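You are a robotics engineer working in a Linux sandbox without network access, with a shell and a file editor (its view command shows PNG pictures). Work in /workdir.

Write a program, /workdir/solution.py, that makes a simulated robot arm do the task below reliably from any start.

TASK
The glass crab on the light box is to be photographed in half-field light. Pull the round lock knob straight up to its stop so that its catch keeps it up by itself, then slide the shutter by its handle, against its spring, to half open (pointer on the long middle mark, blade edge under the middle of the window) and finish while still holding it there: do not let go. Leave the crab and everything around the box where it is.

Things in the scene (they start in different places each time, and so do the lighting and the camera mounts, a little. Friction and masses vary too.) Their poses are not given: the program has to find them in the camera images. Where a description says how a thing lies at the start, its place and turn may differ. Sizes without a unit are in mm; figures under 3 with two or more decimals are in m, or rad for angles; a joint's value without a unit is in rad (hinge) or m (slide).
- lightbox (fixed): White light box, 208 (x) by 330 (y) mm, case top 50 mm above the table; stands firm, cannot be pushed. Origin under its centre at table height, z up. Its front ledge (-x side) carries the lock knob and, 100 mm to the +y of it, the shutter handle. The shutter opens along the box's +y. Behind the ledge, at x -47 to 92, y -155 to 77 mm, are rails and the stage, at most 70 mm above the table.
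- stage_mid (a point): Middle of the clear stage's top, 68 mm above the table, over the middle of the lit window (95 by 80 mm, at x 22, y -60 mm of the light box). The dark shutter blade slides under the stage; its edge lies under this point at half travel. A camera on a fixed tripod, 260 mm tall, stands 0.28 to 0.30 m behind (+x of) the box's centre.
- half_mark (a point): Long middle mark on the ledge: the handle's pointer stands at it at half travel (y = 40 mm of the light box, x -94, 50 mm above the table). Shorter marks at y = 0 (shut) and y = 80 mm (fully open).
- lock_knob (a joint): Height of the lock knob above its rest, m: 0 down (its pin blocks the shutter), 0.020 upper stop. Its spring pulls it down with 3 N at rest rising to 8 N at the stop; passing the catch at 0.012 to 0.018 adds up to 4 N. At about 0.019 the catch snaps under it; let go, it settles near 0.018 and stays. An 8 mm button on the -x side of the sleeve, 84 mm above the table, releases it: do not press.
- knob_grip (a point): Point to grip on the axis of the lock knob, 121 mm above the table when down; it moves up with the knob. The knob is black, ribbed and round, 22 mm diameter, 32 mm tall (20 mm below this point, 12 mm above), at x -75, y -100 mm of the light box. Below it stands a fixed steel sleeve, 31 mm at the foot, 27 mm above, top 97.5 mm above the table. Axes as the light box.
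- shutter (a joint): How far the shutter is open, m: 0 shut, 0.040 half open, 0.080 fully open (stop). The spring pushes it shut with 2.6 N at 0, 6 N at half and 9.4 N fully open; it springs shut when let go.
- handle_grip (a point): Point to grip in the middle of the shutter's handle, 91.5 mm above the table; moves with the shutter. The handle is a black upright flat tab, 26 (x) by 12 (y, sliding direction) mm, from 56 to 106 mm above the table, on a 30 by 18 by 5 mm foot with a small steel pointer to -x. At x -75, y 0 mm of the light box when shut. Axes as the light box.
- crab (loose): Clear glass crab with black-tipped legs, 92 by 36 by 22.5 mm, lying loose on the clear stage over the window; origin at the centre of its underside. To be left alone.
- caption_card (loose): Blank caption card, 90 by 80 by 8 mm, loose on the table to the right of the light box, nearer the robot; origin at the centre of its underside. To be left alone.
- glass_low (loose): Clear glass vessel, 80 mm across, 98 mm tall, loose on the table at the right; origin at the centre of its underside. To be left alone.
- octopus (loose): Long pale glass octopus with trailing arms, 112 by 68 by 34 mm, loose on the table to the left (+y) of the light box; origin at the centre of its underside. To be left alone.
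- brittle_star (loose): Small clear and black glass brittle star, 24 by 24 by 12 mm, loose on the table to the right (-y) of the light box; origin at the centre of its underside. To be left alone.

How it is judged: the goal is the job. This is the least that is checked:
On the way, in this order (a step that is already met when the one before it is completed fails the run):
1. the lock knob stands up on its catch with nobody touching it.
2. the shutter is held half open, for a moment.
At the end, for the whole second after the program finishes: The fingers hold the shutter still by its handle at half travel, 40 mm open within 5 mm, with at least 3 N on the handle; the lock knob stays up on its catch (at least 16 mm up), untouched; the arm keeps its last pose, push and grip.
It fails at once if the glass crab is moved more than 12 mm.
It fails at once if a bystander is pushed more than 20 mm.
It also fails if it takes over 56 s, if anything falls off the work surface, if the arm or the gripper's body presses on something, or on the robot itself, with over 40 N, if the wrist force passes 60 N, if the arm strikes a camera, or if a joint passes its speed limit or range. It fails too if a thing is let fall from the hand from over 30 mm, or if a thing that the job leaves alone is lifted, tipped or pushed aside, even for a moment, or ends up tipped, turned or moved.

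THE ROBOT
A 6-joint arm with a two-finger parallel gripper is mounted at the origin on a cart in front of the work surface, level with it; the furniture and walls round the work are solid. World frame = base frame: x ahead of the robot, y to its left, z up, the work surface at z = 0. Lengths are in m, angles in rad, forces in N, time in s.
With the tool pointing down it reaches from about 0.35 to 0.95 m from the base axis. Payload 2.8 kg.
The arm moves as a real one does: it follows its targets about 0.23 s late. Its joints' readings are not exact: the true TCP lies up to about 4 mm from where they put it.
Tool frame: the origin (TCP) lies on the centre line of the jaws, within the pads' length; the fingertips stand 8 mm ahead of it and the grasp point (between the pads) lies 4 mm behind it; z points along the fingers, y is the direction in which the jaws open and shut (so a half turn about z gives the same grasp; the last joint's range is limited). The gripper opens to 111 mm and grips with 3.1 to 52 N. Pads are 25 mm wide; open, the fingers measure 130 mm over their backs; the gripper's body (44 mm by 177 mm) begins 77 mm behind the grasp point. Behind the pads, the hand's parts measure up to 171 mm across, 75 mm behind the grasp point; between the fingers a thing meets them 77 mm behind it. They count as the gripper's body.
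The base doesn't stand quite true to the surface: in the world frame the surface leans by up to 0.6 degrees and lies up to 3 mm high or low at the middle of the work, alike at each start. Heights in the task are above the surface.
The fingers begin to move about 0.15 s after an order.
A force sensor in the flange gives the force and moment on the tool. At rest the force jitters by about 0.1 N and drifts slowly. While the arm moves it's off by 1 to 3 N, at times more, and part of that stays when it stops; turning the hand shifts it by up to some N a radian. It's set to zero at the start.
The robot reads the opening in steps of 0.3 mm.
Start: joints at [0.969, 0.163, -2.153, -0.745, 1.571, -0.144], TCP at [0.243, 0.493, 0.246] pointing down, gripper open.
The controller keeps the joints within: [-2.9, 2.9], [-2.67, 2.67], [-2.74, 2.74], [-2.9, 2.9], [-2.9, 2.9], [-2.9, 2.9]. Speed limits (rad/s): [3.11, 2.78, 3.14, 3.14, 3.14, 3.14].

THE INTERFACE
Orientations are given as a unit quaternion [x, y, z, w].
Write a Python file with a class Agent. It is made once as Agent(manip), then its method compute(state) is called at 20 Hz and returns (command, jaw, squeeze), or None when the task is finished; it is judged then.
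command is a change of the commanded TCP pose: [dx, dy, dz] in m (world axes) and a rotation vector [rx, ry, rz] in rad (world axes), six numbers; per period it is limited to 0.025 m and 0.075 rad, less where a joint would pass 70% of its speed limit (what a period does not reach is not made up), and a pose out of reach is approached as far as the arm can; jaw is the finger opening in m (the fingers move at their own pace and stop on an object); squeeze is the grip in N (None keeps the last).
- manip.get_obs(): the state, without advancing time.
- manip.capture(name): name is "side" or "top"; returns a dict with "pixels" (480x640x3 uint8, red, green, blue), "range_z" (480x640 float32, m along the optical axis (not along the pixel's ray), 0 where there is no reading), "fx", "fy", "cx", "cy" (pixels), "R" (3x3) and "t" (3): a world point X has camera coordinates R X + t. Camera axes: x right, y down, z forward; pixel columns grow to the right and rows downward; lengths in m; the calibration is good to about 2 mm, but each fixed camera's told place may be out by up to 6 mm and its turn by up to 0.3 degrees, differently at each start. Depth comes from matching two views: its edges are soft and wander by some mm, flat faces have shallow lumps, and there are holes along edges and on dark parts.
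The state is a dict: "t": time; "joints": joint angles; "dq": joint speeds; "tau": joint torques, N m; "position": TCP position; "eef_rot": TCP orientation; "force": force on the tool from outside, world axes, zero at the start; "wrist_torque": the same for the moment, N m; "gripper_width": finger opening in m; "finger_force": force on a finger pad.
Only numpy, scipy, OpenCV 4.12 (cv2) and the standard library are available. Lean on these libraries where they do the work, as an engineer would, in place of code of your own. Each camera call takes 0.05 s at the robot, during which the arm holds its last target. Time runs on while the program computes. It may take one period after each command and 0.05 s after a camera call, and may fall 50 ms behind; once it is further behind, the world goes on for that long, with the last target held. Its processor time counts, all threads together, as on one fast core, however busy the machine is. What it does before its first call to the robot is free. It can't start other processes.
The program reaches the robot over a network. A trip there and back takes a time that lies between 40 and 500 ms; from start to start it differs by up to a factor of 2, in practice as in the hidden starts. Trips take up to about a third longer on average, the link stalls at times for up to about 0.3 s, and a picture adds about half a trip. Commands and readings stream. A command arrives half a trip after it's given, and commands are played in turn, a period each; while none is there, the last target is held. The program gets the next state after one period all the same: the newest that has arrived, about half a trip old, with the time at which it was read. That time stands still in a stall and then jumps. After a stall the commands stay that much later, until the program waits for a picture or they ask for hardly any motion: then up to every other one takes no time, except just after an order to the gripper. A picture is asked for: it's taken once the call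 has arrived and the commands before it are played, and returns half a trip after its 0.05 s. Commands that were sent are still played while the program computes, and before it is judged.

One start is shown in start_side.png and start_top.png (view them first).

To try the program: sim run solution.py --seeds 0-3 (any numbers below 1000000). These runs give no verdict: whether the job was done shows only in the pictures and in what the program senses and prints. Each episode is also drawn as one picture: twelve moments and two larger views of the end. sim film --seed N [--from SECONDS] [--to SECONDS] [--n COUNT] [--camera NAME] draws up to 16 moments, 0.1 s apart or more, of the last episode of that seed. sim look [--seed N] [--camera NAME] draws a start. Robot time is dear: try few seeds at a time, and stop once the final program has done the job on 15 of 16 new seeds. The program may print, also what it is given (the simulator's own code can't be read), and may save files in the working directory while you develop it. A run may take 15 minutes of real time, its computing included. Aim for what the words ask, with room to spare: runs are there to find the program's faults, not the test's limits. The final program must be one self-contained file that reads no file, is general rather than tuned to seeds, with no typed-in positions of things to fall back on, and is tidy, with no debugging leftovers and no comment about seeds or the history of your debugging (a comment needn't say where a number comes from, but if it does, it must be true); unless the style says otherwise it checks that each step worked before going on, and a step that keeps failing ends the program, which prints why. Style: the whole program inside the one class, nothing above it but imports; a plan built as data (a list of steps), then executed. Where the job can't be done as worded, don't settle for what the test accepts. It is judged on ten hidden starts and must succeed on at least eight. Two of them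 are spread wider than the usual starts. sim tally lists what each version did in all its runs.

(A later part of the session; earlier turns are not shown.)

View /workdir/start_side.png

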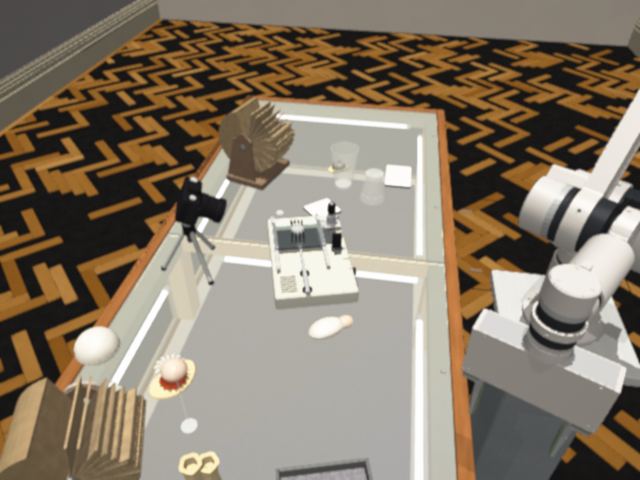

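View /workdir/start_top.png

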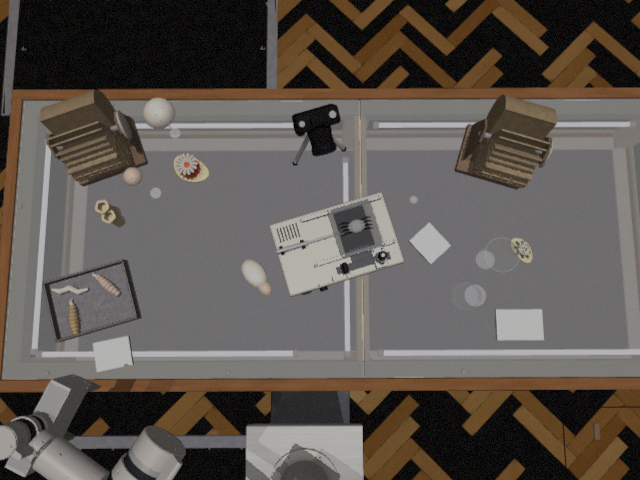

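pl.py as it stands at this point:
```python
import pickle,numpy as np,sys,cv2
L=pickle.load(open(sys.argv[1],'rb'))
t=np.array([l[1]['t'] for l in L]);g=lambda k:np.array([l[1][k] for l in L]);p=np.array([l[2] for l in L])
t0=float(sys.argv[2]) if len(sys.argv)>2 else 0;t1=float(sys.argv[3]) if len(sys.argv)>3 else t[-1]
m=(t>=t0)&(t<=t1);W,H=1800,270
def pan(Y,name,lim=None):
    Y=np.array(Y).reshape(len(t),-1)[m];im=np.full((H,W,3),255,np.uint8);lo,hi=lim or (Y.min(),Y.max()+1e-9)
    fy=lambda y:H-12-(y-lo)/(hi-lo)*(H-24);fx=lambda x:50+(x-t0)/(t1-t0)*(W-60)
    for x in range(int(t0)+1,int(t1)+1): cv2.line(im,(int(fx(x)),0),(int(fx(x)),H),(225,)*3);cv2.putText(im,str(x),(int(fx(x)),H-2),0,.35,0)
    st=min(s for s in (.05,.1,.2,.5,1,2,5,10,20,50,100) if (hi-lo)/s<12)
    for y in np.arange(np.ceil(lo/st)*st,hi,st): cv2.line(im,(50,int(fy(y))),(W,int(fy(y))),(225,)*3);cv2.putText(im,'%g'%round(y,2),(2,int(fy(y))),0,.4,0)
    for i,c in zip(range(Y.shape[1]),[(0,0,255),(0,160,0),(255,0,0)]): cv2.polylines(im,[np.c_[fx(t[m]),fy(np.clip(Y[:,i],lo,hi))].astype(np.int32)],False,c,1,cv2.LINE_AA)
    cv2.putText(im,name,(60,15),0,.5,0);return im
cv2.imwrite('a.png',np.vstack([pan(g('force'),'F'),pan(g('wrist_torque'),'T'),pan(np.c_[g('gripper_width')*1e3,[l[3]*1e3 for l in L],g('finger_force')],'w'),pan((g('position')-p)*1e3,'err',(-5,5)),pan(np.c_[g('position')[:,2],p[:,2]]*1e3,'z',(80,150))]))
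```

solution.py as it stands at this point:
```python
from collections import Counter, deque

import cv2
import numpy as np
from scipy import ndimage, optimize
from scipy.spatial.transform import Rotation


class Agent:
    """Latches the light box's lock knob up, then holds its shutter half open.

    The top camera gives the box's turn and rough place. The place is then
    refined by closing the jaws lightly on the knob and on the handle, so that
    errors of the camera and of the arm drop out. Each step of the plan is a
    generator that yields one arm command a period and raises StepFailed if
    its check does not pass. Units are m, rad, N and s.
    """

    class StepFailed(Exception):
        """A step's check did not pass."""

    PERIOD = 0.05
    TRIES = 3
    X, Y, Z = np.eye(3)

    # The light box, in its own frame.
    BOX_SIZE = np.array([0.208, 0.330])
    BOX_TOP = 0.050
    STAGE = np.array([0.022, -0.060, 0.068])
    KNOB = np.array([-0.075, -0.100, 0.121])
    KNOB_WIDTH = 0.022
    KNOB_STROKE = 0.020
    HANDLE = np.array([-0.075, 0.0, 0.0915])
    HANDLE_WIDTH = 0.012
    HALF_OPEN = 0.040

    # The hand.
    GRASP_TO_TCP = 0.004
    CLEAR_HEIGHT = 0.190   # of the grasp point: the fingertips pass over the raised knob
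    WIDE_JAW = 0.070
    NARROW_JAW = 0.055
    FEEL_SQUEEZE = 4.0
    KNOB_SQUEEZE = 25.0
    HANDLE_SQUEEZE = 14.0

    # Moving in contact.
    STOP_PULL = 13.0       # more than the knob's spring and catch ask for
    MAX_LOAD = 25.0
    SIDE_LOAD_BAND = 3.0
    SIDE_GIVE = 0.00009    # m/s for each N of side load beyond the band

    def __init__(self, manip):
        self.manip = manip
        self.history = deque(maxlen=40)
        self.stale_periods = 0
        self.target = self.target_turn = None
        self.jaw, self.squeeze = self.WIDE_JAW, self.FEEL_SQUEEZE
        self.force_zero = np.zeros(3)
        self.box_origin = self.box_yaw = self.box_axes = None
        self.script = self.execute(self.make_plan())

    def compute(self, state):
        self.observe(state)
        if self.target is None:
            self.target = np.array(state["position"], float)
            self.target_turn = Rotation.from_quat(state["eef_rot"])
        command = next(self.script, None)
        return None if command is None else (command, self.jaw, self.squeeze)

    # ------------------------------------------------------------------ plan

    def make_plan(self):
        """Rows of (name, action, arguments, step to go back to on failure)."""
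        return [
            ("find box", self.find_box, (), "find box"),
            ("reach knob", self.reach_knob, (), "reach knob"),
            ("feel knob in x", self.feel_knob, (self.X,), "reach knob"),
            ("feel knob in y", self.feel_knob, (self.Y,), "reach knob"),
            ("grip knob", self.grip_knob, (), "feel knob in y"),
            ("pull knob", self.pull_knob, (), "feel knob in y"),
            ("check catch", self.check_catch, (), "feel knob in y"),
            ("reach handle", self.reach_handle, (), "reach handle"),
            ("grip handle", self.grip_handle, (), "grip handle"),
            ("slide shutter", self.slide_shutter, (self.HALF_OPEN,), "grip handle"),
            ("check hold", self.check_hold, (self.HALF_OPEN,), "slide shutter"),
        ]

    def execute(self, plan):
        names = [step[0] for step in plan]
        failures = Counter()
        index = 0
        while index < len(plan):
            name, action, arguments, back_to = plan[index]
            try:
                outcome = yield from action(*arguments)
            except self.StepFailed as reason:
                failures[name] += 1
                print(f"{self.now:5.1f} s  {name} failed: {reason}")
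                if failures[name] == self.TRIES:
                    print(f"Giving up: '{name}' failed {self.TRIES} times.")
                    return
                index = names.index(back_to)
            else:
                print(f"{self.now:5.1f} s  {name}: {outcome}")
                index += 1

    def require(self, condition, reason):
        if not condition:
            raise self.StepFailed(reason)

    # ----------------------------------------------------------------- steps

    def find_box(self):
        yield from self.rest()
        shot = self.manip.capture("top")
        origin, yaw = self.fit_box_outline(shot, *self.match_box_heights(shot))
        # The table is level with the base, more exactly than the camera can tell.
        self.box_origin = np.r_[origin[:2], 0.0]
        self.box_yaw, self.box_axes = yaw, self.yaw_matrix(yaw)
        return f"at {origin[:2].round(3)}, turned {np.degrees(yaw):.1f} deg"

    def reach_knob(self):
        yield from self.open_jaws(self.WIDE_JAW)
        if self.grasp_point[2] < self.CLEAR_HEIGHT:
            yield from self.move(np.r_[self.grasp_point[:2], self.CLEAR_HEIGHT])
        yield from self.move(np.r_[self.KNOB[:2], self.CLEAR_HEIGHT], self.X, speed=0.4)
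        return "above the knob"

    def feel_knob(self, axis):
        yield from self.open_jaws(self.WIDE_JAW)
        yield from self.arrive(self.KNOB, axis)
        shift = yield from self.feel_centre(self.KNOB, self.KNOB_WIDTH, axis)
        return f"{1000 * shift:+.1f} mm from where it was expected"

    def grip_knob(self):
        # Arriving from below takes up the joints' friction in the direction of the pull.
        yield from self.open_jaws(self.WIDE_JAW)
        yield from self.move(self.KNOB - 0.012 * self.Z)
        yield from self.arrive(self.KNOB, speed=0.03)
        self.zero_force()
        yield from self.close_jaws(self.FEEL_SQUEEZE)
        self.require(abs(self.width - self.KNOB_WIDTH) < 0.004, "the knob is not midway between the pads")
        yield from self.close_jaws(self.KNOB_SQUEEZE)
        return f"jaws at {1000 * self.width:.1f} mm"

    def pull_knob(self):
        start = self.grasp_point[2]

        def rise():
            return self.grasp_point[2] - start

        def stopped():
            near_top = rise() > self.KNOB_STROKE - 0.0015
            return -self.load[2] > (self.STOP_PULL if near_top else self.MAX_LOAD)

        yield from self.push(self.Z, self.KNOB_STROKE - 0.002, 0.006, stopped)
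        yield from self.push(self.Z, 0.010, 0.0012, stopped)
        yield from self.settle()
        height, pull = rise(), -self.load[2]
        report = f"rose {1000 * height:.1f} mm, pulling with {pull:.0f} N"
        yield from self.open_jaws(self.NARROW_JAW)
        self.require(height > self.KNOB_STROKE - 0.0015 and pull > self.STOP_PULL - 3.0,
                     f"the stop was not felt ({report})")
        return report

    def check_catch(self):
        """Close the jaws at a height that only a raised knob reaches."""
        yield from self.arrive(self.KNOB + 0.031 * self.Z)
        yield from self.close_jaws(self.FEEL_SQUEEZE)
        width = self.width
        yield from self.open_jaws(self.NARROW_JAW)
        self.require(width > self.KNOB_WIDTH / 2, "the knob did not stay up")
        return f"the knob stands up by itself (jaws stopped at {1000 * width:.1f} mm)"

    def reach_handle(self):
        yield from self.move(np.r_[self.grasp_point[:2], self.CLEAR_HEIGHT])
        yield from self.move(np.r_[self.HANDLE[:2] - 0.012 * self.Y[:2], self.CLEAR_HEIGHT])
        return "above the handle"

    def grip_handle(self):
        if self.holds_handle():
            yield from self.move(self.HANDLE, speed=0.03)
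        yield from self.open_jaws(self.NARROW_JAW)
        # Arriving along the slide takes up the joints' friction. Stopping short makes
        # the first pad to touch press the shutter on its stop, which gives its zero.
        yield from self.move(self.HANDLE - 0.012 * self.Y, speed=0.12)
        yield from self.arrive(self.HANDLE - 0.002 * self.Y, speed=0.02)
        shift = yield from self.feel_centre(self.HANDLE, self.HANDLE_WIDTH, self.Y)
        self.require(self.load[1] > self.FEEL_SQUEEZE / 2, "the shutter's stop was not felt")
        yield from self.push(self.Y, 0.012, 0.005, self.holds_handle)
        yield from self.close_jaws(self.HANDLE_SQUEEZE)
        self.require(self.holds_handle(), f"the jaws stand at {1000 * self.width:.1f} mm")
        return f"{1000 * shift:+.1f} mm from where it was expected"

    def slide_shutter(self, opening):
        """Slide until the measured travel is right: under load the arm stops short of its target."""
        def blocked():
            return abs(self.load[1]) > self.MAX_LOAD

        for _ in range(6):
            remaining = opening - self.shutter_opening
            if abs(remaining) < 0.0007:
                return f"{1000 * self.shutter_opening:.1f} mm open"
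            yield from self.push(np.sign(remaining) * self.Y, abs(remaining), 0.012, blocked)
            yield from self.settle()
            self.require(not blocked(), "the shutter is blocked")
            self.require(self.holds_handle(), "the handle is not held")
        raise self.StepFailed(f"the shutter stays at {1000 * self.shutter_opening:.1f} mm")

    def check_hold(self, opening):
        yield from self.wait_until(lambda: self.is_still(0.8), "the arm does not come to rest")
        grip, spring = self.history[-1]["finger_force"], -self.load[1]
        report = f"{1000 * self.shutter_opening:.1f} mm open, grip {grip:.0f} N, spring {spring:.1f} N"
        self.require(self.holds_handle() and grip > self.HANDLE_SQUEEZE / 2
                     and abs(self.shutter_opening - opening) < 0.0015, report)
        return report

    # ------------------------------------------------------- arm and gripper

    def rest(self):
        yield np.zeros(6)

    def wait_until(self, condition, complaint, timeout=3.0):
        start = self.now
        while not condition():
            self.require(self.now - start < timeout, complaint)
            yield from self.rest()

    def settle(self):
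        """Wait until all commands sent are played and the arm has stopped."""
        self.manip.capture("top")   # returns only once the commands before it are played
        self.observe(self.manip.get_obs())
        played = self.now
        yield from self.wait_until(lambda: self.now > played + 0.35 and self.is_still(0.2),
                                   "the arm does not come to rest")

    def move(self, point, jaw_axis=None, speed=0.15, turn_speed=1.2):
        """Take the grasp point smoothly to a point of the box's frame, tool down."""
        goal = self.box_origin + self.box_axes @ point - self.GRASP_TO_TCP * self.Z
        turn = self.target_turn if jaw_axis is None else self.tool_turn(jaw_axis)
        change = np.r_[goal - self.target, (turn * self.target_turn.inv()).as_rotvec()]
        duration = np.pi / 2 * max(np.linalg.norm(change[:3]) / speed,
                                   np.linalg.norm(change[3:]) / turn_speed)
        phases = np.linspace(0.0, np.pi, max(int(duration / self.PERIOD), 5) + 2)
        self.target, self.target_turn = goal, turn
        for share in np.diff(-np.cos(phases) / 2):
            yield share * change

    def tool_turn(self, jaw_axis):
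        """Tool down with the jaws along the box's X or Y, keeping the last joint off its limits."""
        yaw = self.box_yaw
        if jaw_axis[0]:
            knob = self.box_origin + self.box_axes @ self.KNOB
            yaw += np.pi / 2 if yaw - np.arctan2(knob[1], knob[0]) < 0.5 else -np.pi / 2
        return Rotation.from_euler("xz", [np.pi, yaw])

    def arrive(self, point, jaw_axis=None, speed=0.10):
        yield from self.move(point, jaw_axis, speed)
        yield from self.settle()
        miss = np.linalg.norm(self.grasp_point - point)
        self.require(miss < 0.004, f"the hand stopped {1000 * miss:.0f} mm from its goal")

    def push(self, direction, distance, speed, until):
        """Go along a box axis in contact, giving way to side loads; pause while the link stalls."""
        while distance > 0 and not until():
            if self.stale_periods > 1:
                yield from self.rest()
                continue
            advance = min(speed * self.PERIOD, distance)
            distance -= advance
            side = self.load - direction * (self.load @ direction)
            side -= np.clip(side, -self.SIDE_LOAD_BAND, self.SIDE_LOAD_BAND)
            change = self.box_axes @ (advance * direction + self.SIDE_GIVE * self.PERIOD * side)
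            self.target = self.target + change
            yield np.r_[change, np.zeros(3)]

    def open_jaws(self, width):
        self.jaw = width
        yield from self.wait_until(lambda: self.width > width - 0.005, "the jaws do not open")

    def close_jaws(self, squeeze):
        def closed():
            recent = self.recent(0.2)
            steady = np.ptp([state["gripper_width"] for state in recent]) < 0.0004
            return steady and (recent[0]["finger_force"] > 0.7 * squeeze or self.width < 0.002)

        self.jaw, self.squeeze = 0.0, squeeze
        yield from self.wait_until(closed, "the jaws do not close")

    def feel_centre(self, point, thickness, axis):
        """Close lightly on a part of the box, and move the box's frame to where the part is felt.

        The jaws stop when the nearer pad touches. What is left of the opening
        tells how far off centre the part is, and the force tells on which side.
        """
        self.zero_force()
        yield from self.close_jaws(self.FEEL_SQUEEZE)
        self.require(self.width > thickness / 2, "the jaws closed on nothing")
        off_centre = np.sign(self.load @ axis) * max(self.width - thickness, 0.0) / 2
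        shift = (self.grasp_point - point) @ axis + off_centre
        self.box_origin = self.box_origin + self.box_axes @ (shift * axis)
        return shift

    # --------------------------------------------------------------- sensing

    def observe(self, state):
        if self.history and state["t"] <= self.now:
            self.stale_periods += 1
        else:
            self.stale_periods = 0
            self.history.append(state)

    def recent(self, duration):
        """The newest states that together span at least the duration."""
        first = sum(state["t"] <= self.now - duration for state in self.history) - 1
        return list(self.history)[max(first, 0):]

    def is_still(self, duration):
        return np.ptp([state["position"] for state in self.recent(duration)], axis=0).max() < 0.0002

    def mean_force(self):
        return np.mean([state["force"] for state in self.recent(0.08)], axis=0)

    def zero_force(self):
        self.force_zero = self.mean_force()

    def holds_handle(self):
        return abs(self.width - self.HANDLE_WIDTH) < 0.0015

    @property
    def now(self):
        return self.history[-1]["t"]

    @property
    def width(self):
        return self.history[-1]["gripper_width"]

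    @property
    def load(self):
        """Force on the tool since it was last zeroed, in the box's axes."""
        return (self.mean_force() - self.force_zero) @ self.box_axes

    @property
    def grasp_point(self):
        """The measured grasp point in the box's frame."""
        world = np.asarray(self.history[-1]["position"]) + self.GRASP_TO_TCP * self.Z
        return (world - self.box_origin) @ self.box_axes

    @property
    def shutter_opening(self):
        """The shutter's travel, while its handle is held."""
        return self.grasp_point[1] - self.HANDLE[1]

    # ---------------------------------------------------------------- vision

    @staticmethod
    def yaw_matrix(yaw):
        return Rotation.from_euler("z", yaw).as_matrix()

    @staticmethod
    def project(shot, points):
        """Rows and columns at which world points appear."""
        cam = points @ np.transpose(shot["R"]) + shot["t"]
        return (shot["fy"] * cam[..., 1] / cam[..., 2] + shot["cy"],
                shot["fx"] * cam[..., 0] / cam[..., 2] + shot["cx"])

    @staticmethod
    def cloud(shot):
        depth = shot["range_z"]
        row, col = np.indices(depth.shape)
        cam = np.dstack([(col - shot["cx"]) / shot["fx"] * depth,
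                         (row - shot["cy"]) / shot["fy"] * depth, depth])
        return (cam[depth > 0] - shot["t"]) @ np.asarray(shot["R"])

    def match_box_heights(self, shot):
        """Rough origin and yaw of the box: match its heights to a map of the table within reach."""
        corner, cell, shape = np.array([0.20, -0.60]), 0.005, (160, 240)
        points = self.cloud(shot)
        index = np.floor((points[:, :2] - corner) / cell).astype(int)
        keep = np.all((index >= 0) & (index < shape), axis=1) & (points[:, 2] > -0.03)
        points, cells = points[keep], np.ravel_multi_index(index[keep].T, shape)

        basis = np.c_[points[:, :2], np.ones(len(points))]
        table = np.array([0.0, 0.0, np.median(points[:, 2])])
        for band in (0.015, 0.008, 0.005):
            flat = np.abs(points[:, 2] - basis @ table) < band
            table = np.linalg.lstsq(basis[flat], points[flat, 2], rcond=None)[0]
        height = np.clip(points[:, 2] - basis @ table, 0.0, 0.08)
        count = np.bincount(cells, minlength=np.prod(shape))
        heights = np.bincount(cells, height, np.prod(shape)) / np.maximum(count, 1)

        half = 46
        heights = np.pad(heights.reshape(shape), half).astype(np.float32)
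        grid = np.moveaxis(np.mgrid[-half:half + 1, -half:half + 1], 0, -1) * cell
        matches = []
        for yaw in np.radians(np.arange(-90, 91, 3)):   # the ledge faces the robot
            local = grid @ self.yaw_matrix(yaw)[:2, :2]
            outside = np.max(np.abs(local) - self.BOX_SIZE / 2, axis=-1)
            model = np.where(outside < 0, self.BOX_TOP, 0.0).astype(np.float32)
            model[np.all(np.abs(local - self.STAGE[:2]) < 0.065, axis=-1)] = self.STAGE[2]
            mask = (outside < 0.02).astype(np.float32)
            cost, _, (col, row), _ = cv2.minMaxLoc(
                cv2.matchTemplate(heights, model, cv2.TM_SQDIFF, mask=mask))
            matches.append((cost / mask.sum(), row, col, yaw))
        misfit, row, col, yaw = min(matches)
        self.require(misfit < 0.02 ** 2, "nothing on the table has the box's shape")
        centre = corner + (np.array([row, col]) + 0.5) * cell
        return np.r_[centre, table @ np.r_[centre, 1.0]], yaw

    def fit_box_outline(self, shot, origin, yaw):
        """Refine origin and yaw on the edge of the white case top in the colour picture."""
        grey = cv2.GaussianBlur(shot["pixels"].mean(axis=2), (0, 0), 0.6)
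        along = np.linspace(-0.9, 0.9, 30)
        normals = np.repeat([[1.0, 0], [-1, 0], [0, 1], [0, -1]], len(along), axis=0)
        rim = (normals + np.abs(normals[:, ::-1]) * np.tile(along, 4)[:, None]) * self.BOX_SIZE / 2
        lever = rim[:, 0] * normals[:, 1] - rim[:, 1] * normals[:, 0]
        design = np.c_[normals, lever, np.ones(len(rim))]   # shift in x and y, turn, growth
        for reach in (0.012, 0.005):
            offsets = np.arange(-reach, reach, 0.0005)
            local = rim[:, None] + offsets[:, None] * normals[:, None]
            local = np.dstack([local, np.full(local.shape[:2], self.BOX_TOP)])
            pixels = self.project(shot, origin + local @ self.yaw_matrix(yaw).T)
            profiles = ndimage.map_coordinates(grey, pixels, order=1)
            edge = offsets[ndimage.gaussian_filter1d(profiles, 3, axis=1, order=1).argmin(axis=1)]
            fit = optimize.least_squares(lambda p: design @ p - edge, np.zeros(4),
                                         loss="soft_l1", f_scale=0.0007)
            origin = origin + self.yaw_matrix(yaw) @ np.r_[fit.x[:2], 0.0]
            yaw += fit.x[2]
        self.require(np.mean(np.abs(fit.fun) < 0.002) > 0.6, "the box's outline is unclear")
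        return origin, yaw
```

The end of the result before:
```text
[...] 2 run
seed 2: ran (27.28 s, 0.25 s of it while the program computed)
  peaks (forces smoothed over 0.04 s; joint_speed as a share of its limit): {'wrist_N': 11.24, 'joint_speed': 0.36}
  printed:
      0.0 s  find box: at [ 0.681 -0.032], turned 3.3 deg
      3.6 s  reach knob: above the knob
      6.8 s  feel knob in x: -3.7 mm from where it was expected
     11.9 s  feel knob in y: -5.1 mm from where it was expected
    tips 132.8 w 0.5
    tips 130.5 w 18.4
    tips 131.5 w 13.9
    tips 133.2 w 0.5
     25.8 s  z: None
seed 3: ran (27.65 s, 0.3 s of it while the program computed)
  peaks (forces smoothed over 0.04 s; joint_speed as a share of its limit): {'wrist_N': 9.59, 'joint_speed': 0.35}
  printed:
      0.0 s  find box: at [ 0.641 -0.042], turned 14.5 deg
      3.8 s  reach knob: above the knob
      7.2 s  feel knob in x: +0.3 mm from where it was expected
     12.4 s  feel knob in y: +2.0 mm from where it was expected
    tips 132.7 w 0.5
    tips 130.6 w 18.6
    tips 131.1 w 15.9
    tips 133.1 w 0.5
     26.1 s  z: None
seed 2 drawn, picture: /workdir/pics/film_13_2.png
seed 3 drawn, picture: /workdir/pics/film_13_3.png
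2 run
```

```bash
cd /workdir; python3 pl.py data/l6234.pkl 12 37
cat > edge.py <<'E'
import pickle,sys,numpy as np,cv2
from scipy import ndimage
from solution import Agent
rows=[]
for f in sys.argv[1:]:
    top,side,(s0,o,yaw)=pickle.load(open(f,'rb'))
    x,y=np.meshgrid(np.arange(.11,-.11,-.0005),np.arange(.1,-.17,-.0005),indexing='ij')
    P=o+np.dstack([x,y,np.full(x.shape,.057)])@Agent.yaw_matrix(yaw).T
    r=[]
    for s in (s0,top):
        v,u=Agent.project(s,P);im=cv2.remap(s['pixels'][...,::-1].copy(),u.astype('f4'),v.astype('f4'),cv2.INTER_CUBIC)
        if s is top:
            m=(np.abs(x[:,0]-.022)>.03)&(np.abs(x[:,0]-.022)<.043);pr=im.mean(2)[m].mean(0);g=ndimage.gaussian_filter1d(pr,2,order=1);w=np.abs(y[0]+.06)<.02
            print(f,'blade edge y',y[0][w][g[w].argmax()])
        cv2.line(im,(320,0),(320,60),(0,0,255));cv2.line(im,(320,290),(320,330),(0,0,255));r.append(im)
    rows.append(np.hstack(r))
cv2.imwrite('b.png',np.vstack(rows))
E
python3 edge.py data/l6234.img data/l6098.img
```

View /workdir/a.png

View /workdir/b.png

```text
data/l6234.img blade edge y -0.06000000000000014
data/l6098.img blade edge y -0.06000000000000014
```

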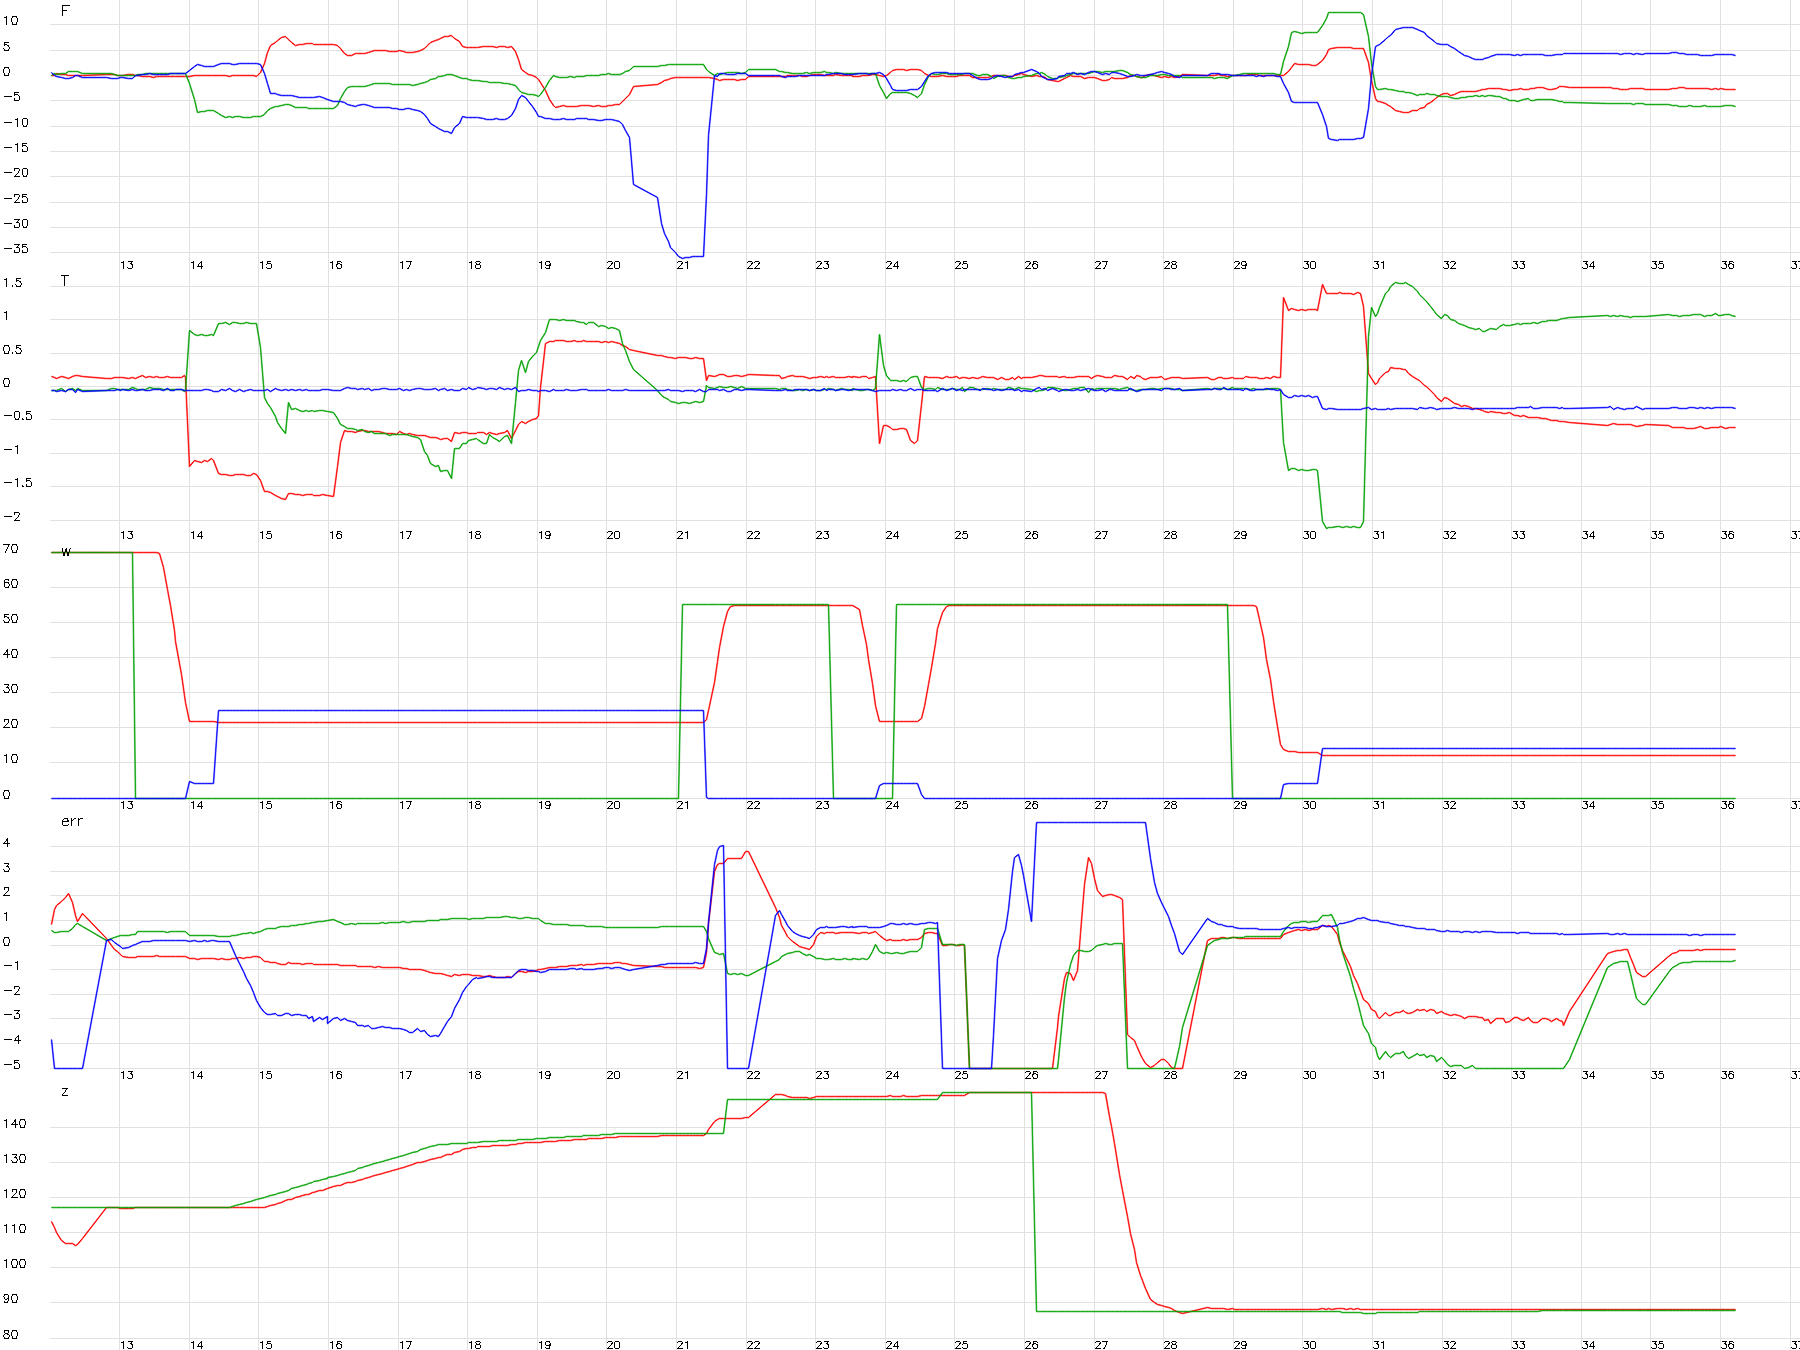

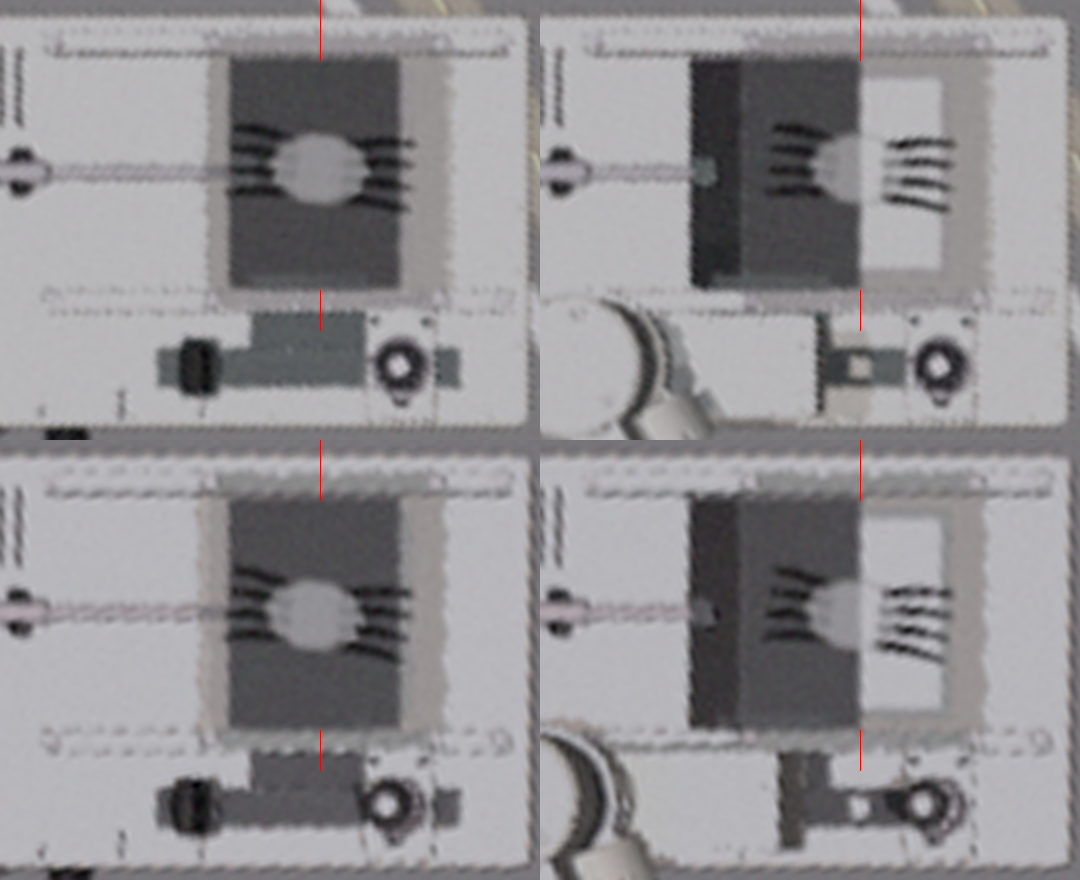

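```bash
cd /workdir; python3 - <<'E'
s=open('solution.py').read()
def rep(a,b):
    global s
    assert s.count(a)==1,a
    s=s.replace(a,b)
a=s.index("    def pull_knob");b=s.index("    def check_catch")
s=s[:a]+'''    def pull_knob(self):
        """Pull until the stop is felt, slowing down near it because the readings come late."""
        start, start_target = self.grasp_point[2], self.target[2]
        while True:
            rise, pull = self.grasp_point[2] - start, -self.load[2]
            at_stop = rise > self.KNOB_STROKE - 0.001 and pull > self.STOP_PULL
            overrun = (rise > self.KNOB_STROKE + 0.003
                       or self.target[2] - start_target > self.KNOB_STROKE + 0.010)
            if at_stop or overrun or pull > self.MAX_LOAD:
                break
            speed = np.clip(0.6 * abs(self.KNOB_STROKE - rise), 0.0005, 0.006)
            yield from self.ease(self.Z, speed * self.PERIOD)
        yield from self.open_jaws(self.NARROW_JAW)
        report = f"rose {1000 * rise:.1f} mm, pulling with {pull:.0f} N"
        if overrun:   # the pads slipped
            self.knob_squeeze *= 1.4
        self.require(at_stop, f"the stop was not felt ({report})")
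        return report

'''+s[b:]
a=s.index("    def push(");b=s.index("    def open_jaws")
s=s[:a]+'''    def ease(self, direction, advance):
        """One period's advance along a box axis in contact, giving way to side loads."""
        while self.stale_periods > 1:   # the link has stalled
            yield from self.rest()
        side = self.load - direction * (self.load @ direction)
        side -= np.clip(side, -self.SIDE_LOAD_BAND, self.SIDE_LOAD_BAND)
        change = self.box_axes @ (advance * direction + self.SIDE_GIVE * self.PERIOD * side)
        self.target = self.target + change
        yield np.r_[change, np.zeros(3)]

    def push(self, direction, distance, speed, until):
        """Ease along a box axis for a distance, or until a condition is met."""
        periods = int(np.ceil(distance / (speed * self.PERIOD)))
        for _ in range(periods):
            if until():
                return
            yield from self.ease(direction, distance / periods)

'''+s[b:]
rep("KNOB_SQUEEZE = 25.0","KNOB_SQUEEZE = 18.0")
rep("close_jaws(self.KNOB_SQUEEZE)","close_jaws(self.knob_squeeze)")
rep("        self.force_zero = np.zeros(3)\n","        self.knob_squeeze = self.KNOB_SQUEEZE\n        self.force_zero = np.zeros(3)\n")
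rep("self.HANDLE - 0.002 * self.Y","self.HANDLE - 0.003 * self.Y")
open('solution.py','w').write(s)
E
cat solution.py tail.txt > dev.py; sim run dev.py --seeds 2-4
```

```text
seed 2: ran (42.49 s, 0.25 s of it while the program computed)
  peaks (forces smoothed over 0.04 s; joint_speed as a share of its limit): {'wrist_N': 31.89, 'joint_speed': 0.36}
  printed:
      0.0 s  find box: at [ 0.681 -0.032], turned 3.3 deg
      3.6 s  reach knob: above the knob
      6.8 s  feel knob in x: -3.7 mm from where it was expected
     11.9 s  feel knob in y: -5.1 mm from where it was expected
     16.1 s  grip knob: jaws at 21.7 mm
     25.8 s  pull knob: rose 20.1 mm, pulling with 13 N
     28.5 s  check catch: the knob stands up by itself (jaws stopped at 21.7 mm)
     29.9 s  reach handle: above the handle
     34.4 s  grip handle: -0.4 mm from where it was expected
     39.8 s  slide shutter: 40.0 mm open
     40.4 s  check hold: 40.0 mm open, grip 14 N, spring 7.0 N
    data/l6778 [ 3.4 -7.   2.3]
seed 3: ran (41.5 s, 0.3 s of it while the program computed)
  peaks (forces smoothed over 0.04 s; joint_speed as a share of its limit): {'wrist_N': 19.37, 'joint_speed': 0.35}
  printed:
      0.0 s  find box: at [ 0.641 -0.042], turned 14.5 deg
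      3.8 s  reach knob: above the knob
      7.2 s  feel knob in x: +0.3 mm from where it was expected
     12.4 s  feel knob in y: +2.0 mm from where it was expected
     17.1 s  grip knob: jaws at 21.7 mm
     24.9 s  pull knob: rose 20.2 mm, pulling with 13 N
     27.8 s  check catch: the knob stands up by itself (jaws stopped at 21.7 mm)
     29.2 s  reach handle: above the handle
     34.5 s  grip handle: +0.4 mm from where it was expected
     38.7 s  slide shutter: 39.8 mm open
     39.2 s  check hold: 39.8 mm open, grip 14 N, spring 7.1 N
    data/l6411 [ 3.7 -7.1  0.3]
seed 4: ran (37.09 s, 0.28 s of it while the program computed)
  peaks (forces smoothed over 0.04 s; joint_speed as a share of its limit): {'wrist_N': 23.36, 'joint_speed': 0.36}
  printed:
      0.0 s  find box: at [0.618 0.001], turned -32.4 deg
      2.9 s  reach knob: above the knob
      6.0 s  feel knob in x: +7.9 mm from where it was expected
     10.7 s  feel knob in y: -1.2 mm from where it was expected
     14.6 s  grip knob: jaws at 21.7 mm
     21.6 s  pull knob: rose 20.1 mm, pulling with 14 N
     24.3 s  check catch: the knob stands up by itself (jaws stopped at 21.7 mm)
     25.7 s  reach handle: above the handle
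     30.5 s  grip handle: -0.4 mm from where it was expected
     34.7 s  slide shutter: 39.6 mm open
     35.1 s  check hold: 39.6 mm open, grip 14 N, spring 6.0 N
    data/l6234 [-1.6 -6.   4.2]
seed 2 drawn, picture: /workdir/pics/film_16_2.png
seed 3 drawn, picture: /workdir/pics/film_16_3.png
seed 4 drawn, picture: /workdir/pics/film_16_4.png
3 run
```

```bash
cd /workdir; python3 pl.py data/l6778.pkl 12 41; python3 edge.py data/l6778.img data/l6411.img data/l6234.img
```

View /workdir/a.png

```text
data/l6778.img blade edge y -0.06100000000000014
data/l6411.img blade edge y -0.06000000000000014
data/l6234.img blade edge y -0.06050000000000014
```

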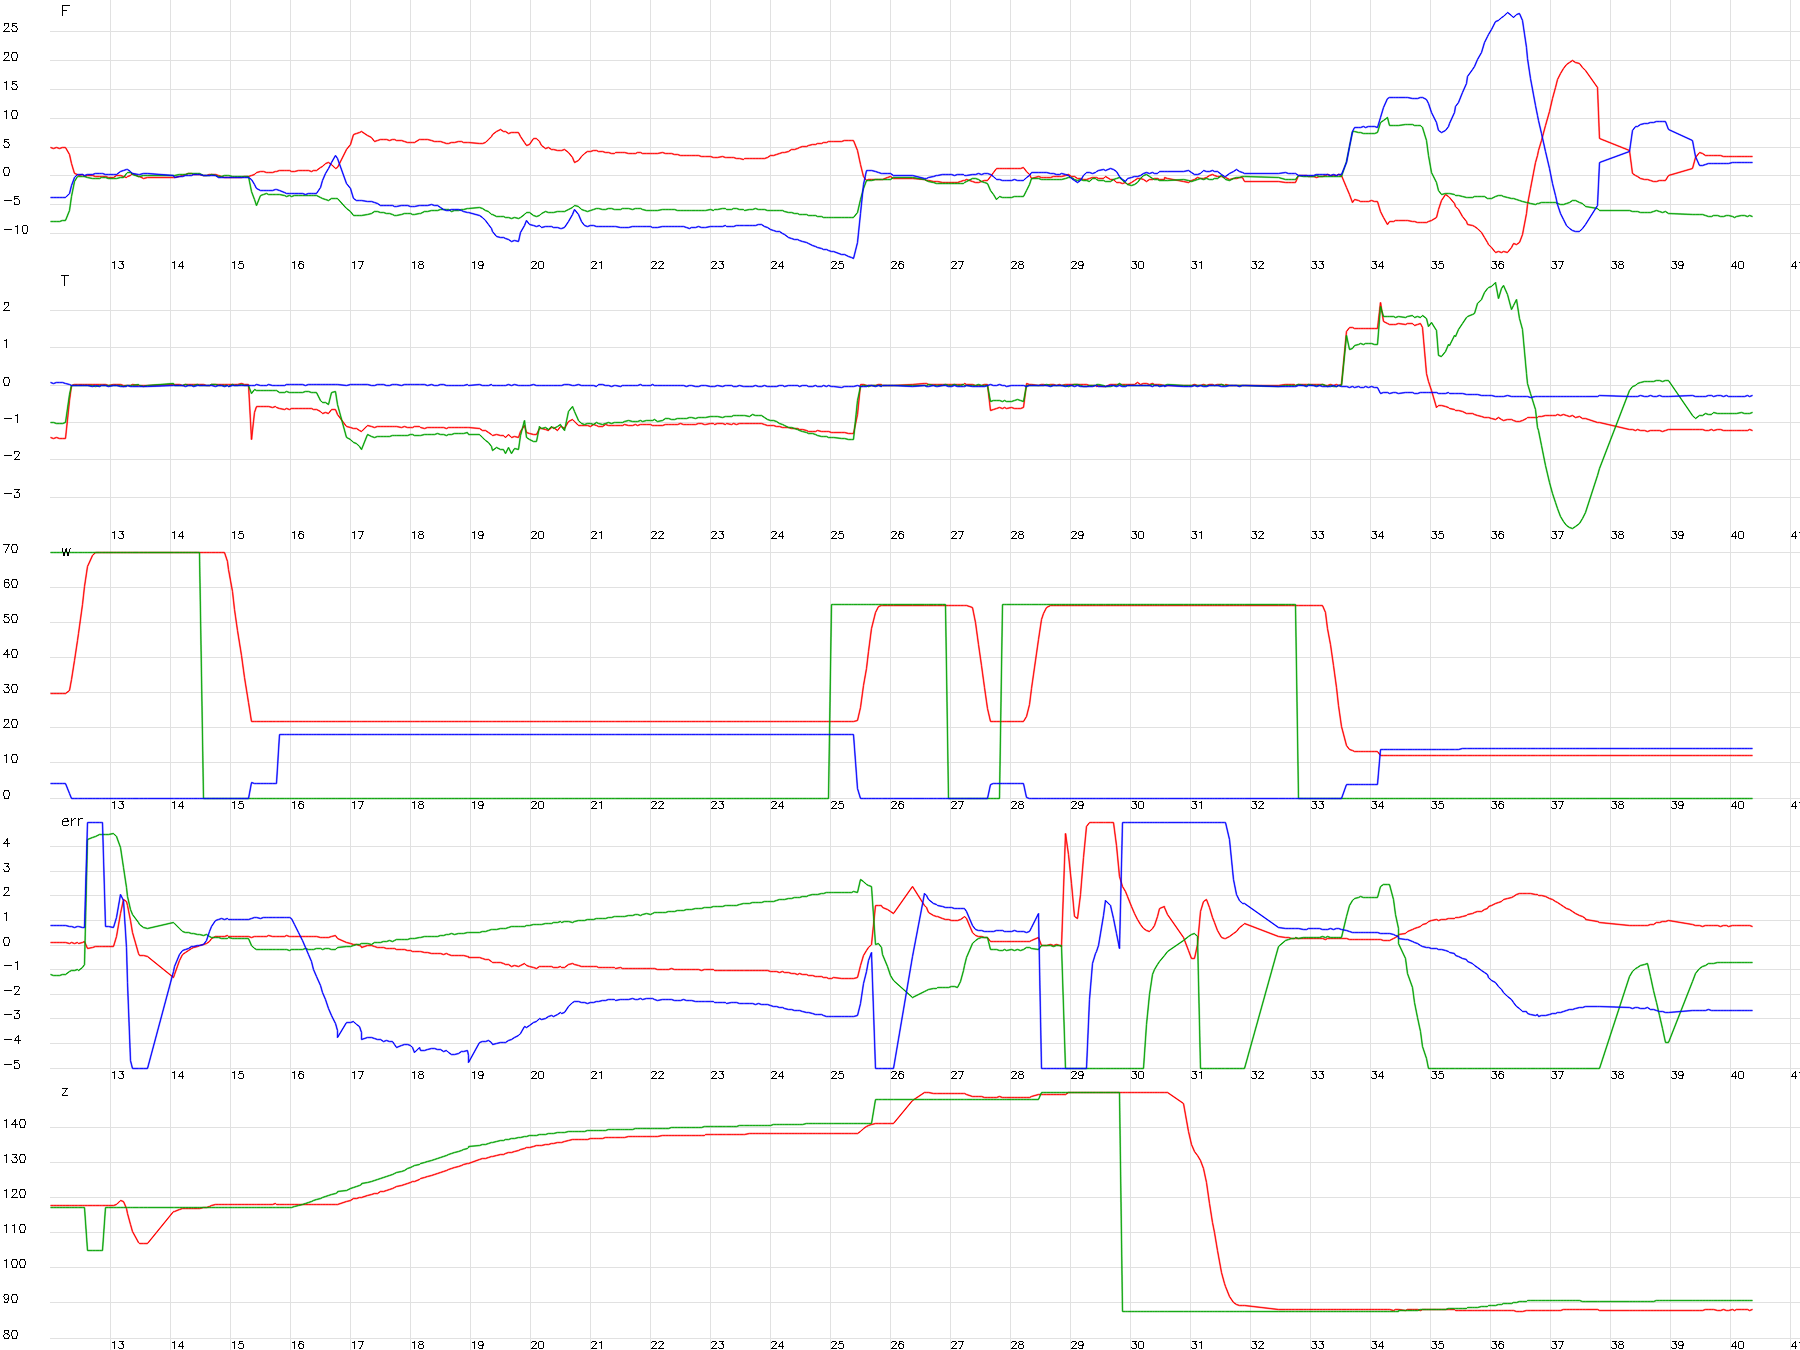

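```bash
cd /workdir; sed -i 's/HANDLE_SQUEEZE = 14.0/HANDLE_SQUEEZE = 12.0/; s/abs(remaining), 0.012, blocked/abs(remaining), 0.009, blocked/' solution.py
cat solution.py - > f1.py <<'E'

_B = Agent
class Agent(_B):
    KNOB_SQUEEZE = 3.6
E
cat solution.py - > f2.py <<'E'

_B = Agent
class Agent(_B):
    def make_plan(self):
        p = super().make_plan(); return p[:4] + [('open', self.open_jaws, (.055,), 'open')] + p[7:]
E
sim run f1.py --seeds 6; sim run f2.py --seeds 7
```

```text
seed 6: stopped at 56.00 s: out of time (56.0 s, 0.34 s of it while the program computed)
  peaks (forces smoothed over 0.04 s; joint_speed as a share of its limit): {'wrist_N': 13.29, 'joint_speed': 0.37}
  printed:
      0.0 s  find box: at [0.553 0.087], turned -16.4 deg
      2.8 s  reach knob: above the knob
      6.5 s  feel knob in x: +0.2 mm from where it was expected
     11.3 s  feel knob in y: +0.2 mm from where it was expected
     15.4 s  grip knob: jaws at 21.9 mm
     26.5 s  pull knob failed: the stop was not felt (rose 23.0 mm, pulling with 7 N)
     29.8 s  feel knob in y: +0.6 mm from where it was expected
     33.9 s  grip knob: jaws at 21.9 mm
     45.5 s  pull knob failed: the stop was not felt (rose 23.1 mm, pulling with 12 N)
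     48.8 s  feel knob in y: -0.2 mm from where it was expected
     53.4 s  grip knob: jaws at 21.9 mm
seed 6 drawn, picture: /workdir/pics/film_17_6.png
1 run
seed 7: ran (45.64 s, 0.26 s of it while the program computed)
  peaks (forces smoothed over 0.04 s; joint_speed as a share of its limit): {'wrist_N': 33.51, 'joint_speed': 0.38}
  printed:
      0.0 s  find box: at [0.554 0.147], turned -0.7 deg
      2.6 s  reach knob: above the knob
      6.0 s  feel knob in x: -0.1 mm from where it was expected
     10.9 s  feel knob in y: -2.0 mm from where it was expected
     11.7 s  open: None
     13.4 s  reach handle: above the handle
     18.7 s  grip handle: -0.4 mm from where it was expected
     23.9 s  slide shutter failed: the handle is not held
     28.8 s  grip handle: +0.0 mm from where it was expected
     34.0 s  slide shutter failed: the handle is not held
     38.8 s  grip handle: +0.0 mm from where it was expected
     44.1 s  slide shutter failed: the handle is not held
    Giving up: 'slide shutter' failed 3 times.
seed 7 drawn, picture: /workdir/pics/film_18_7.png
1 run
```

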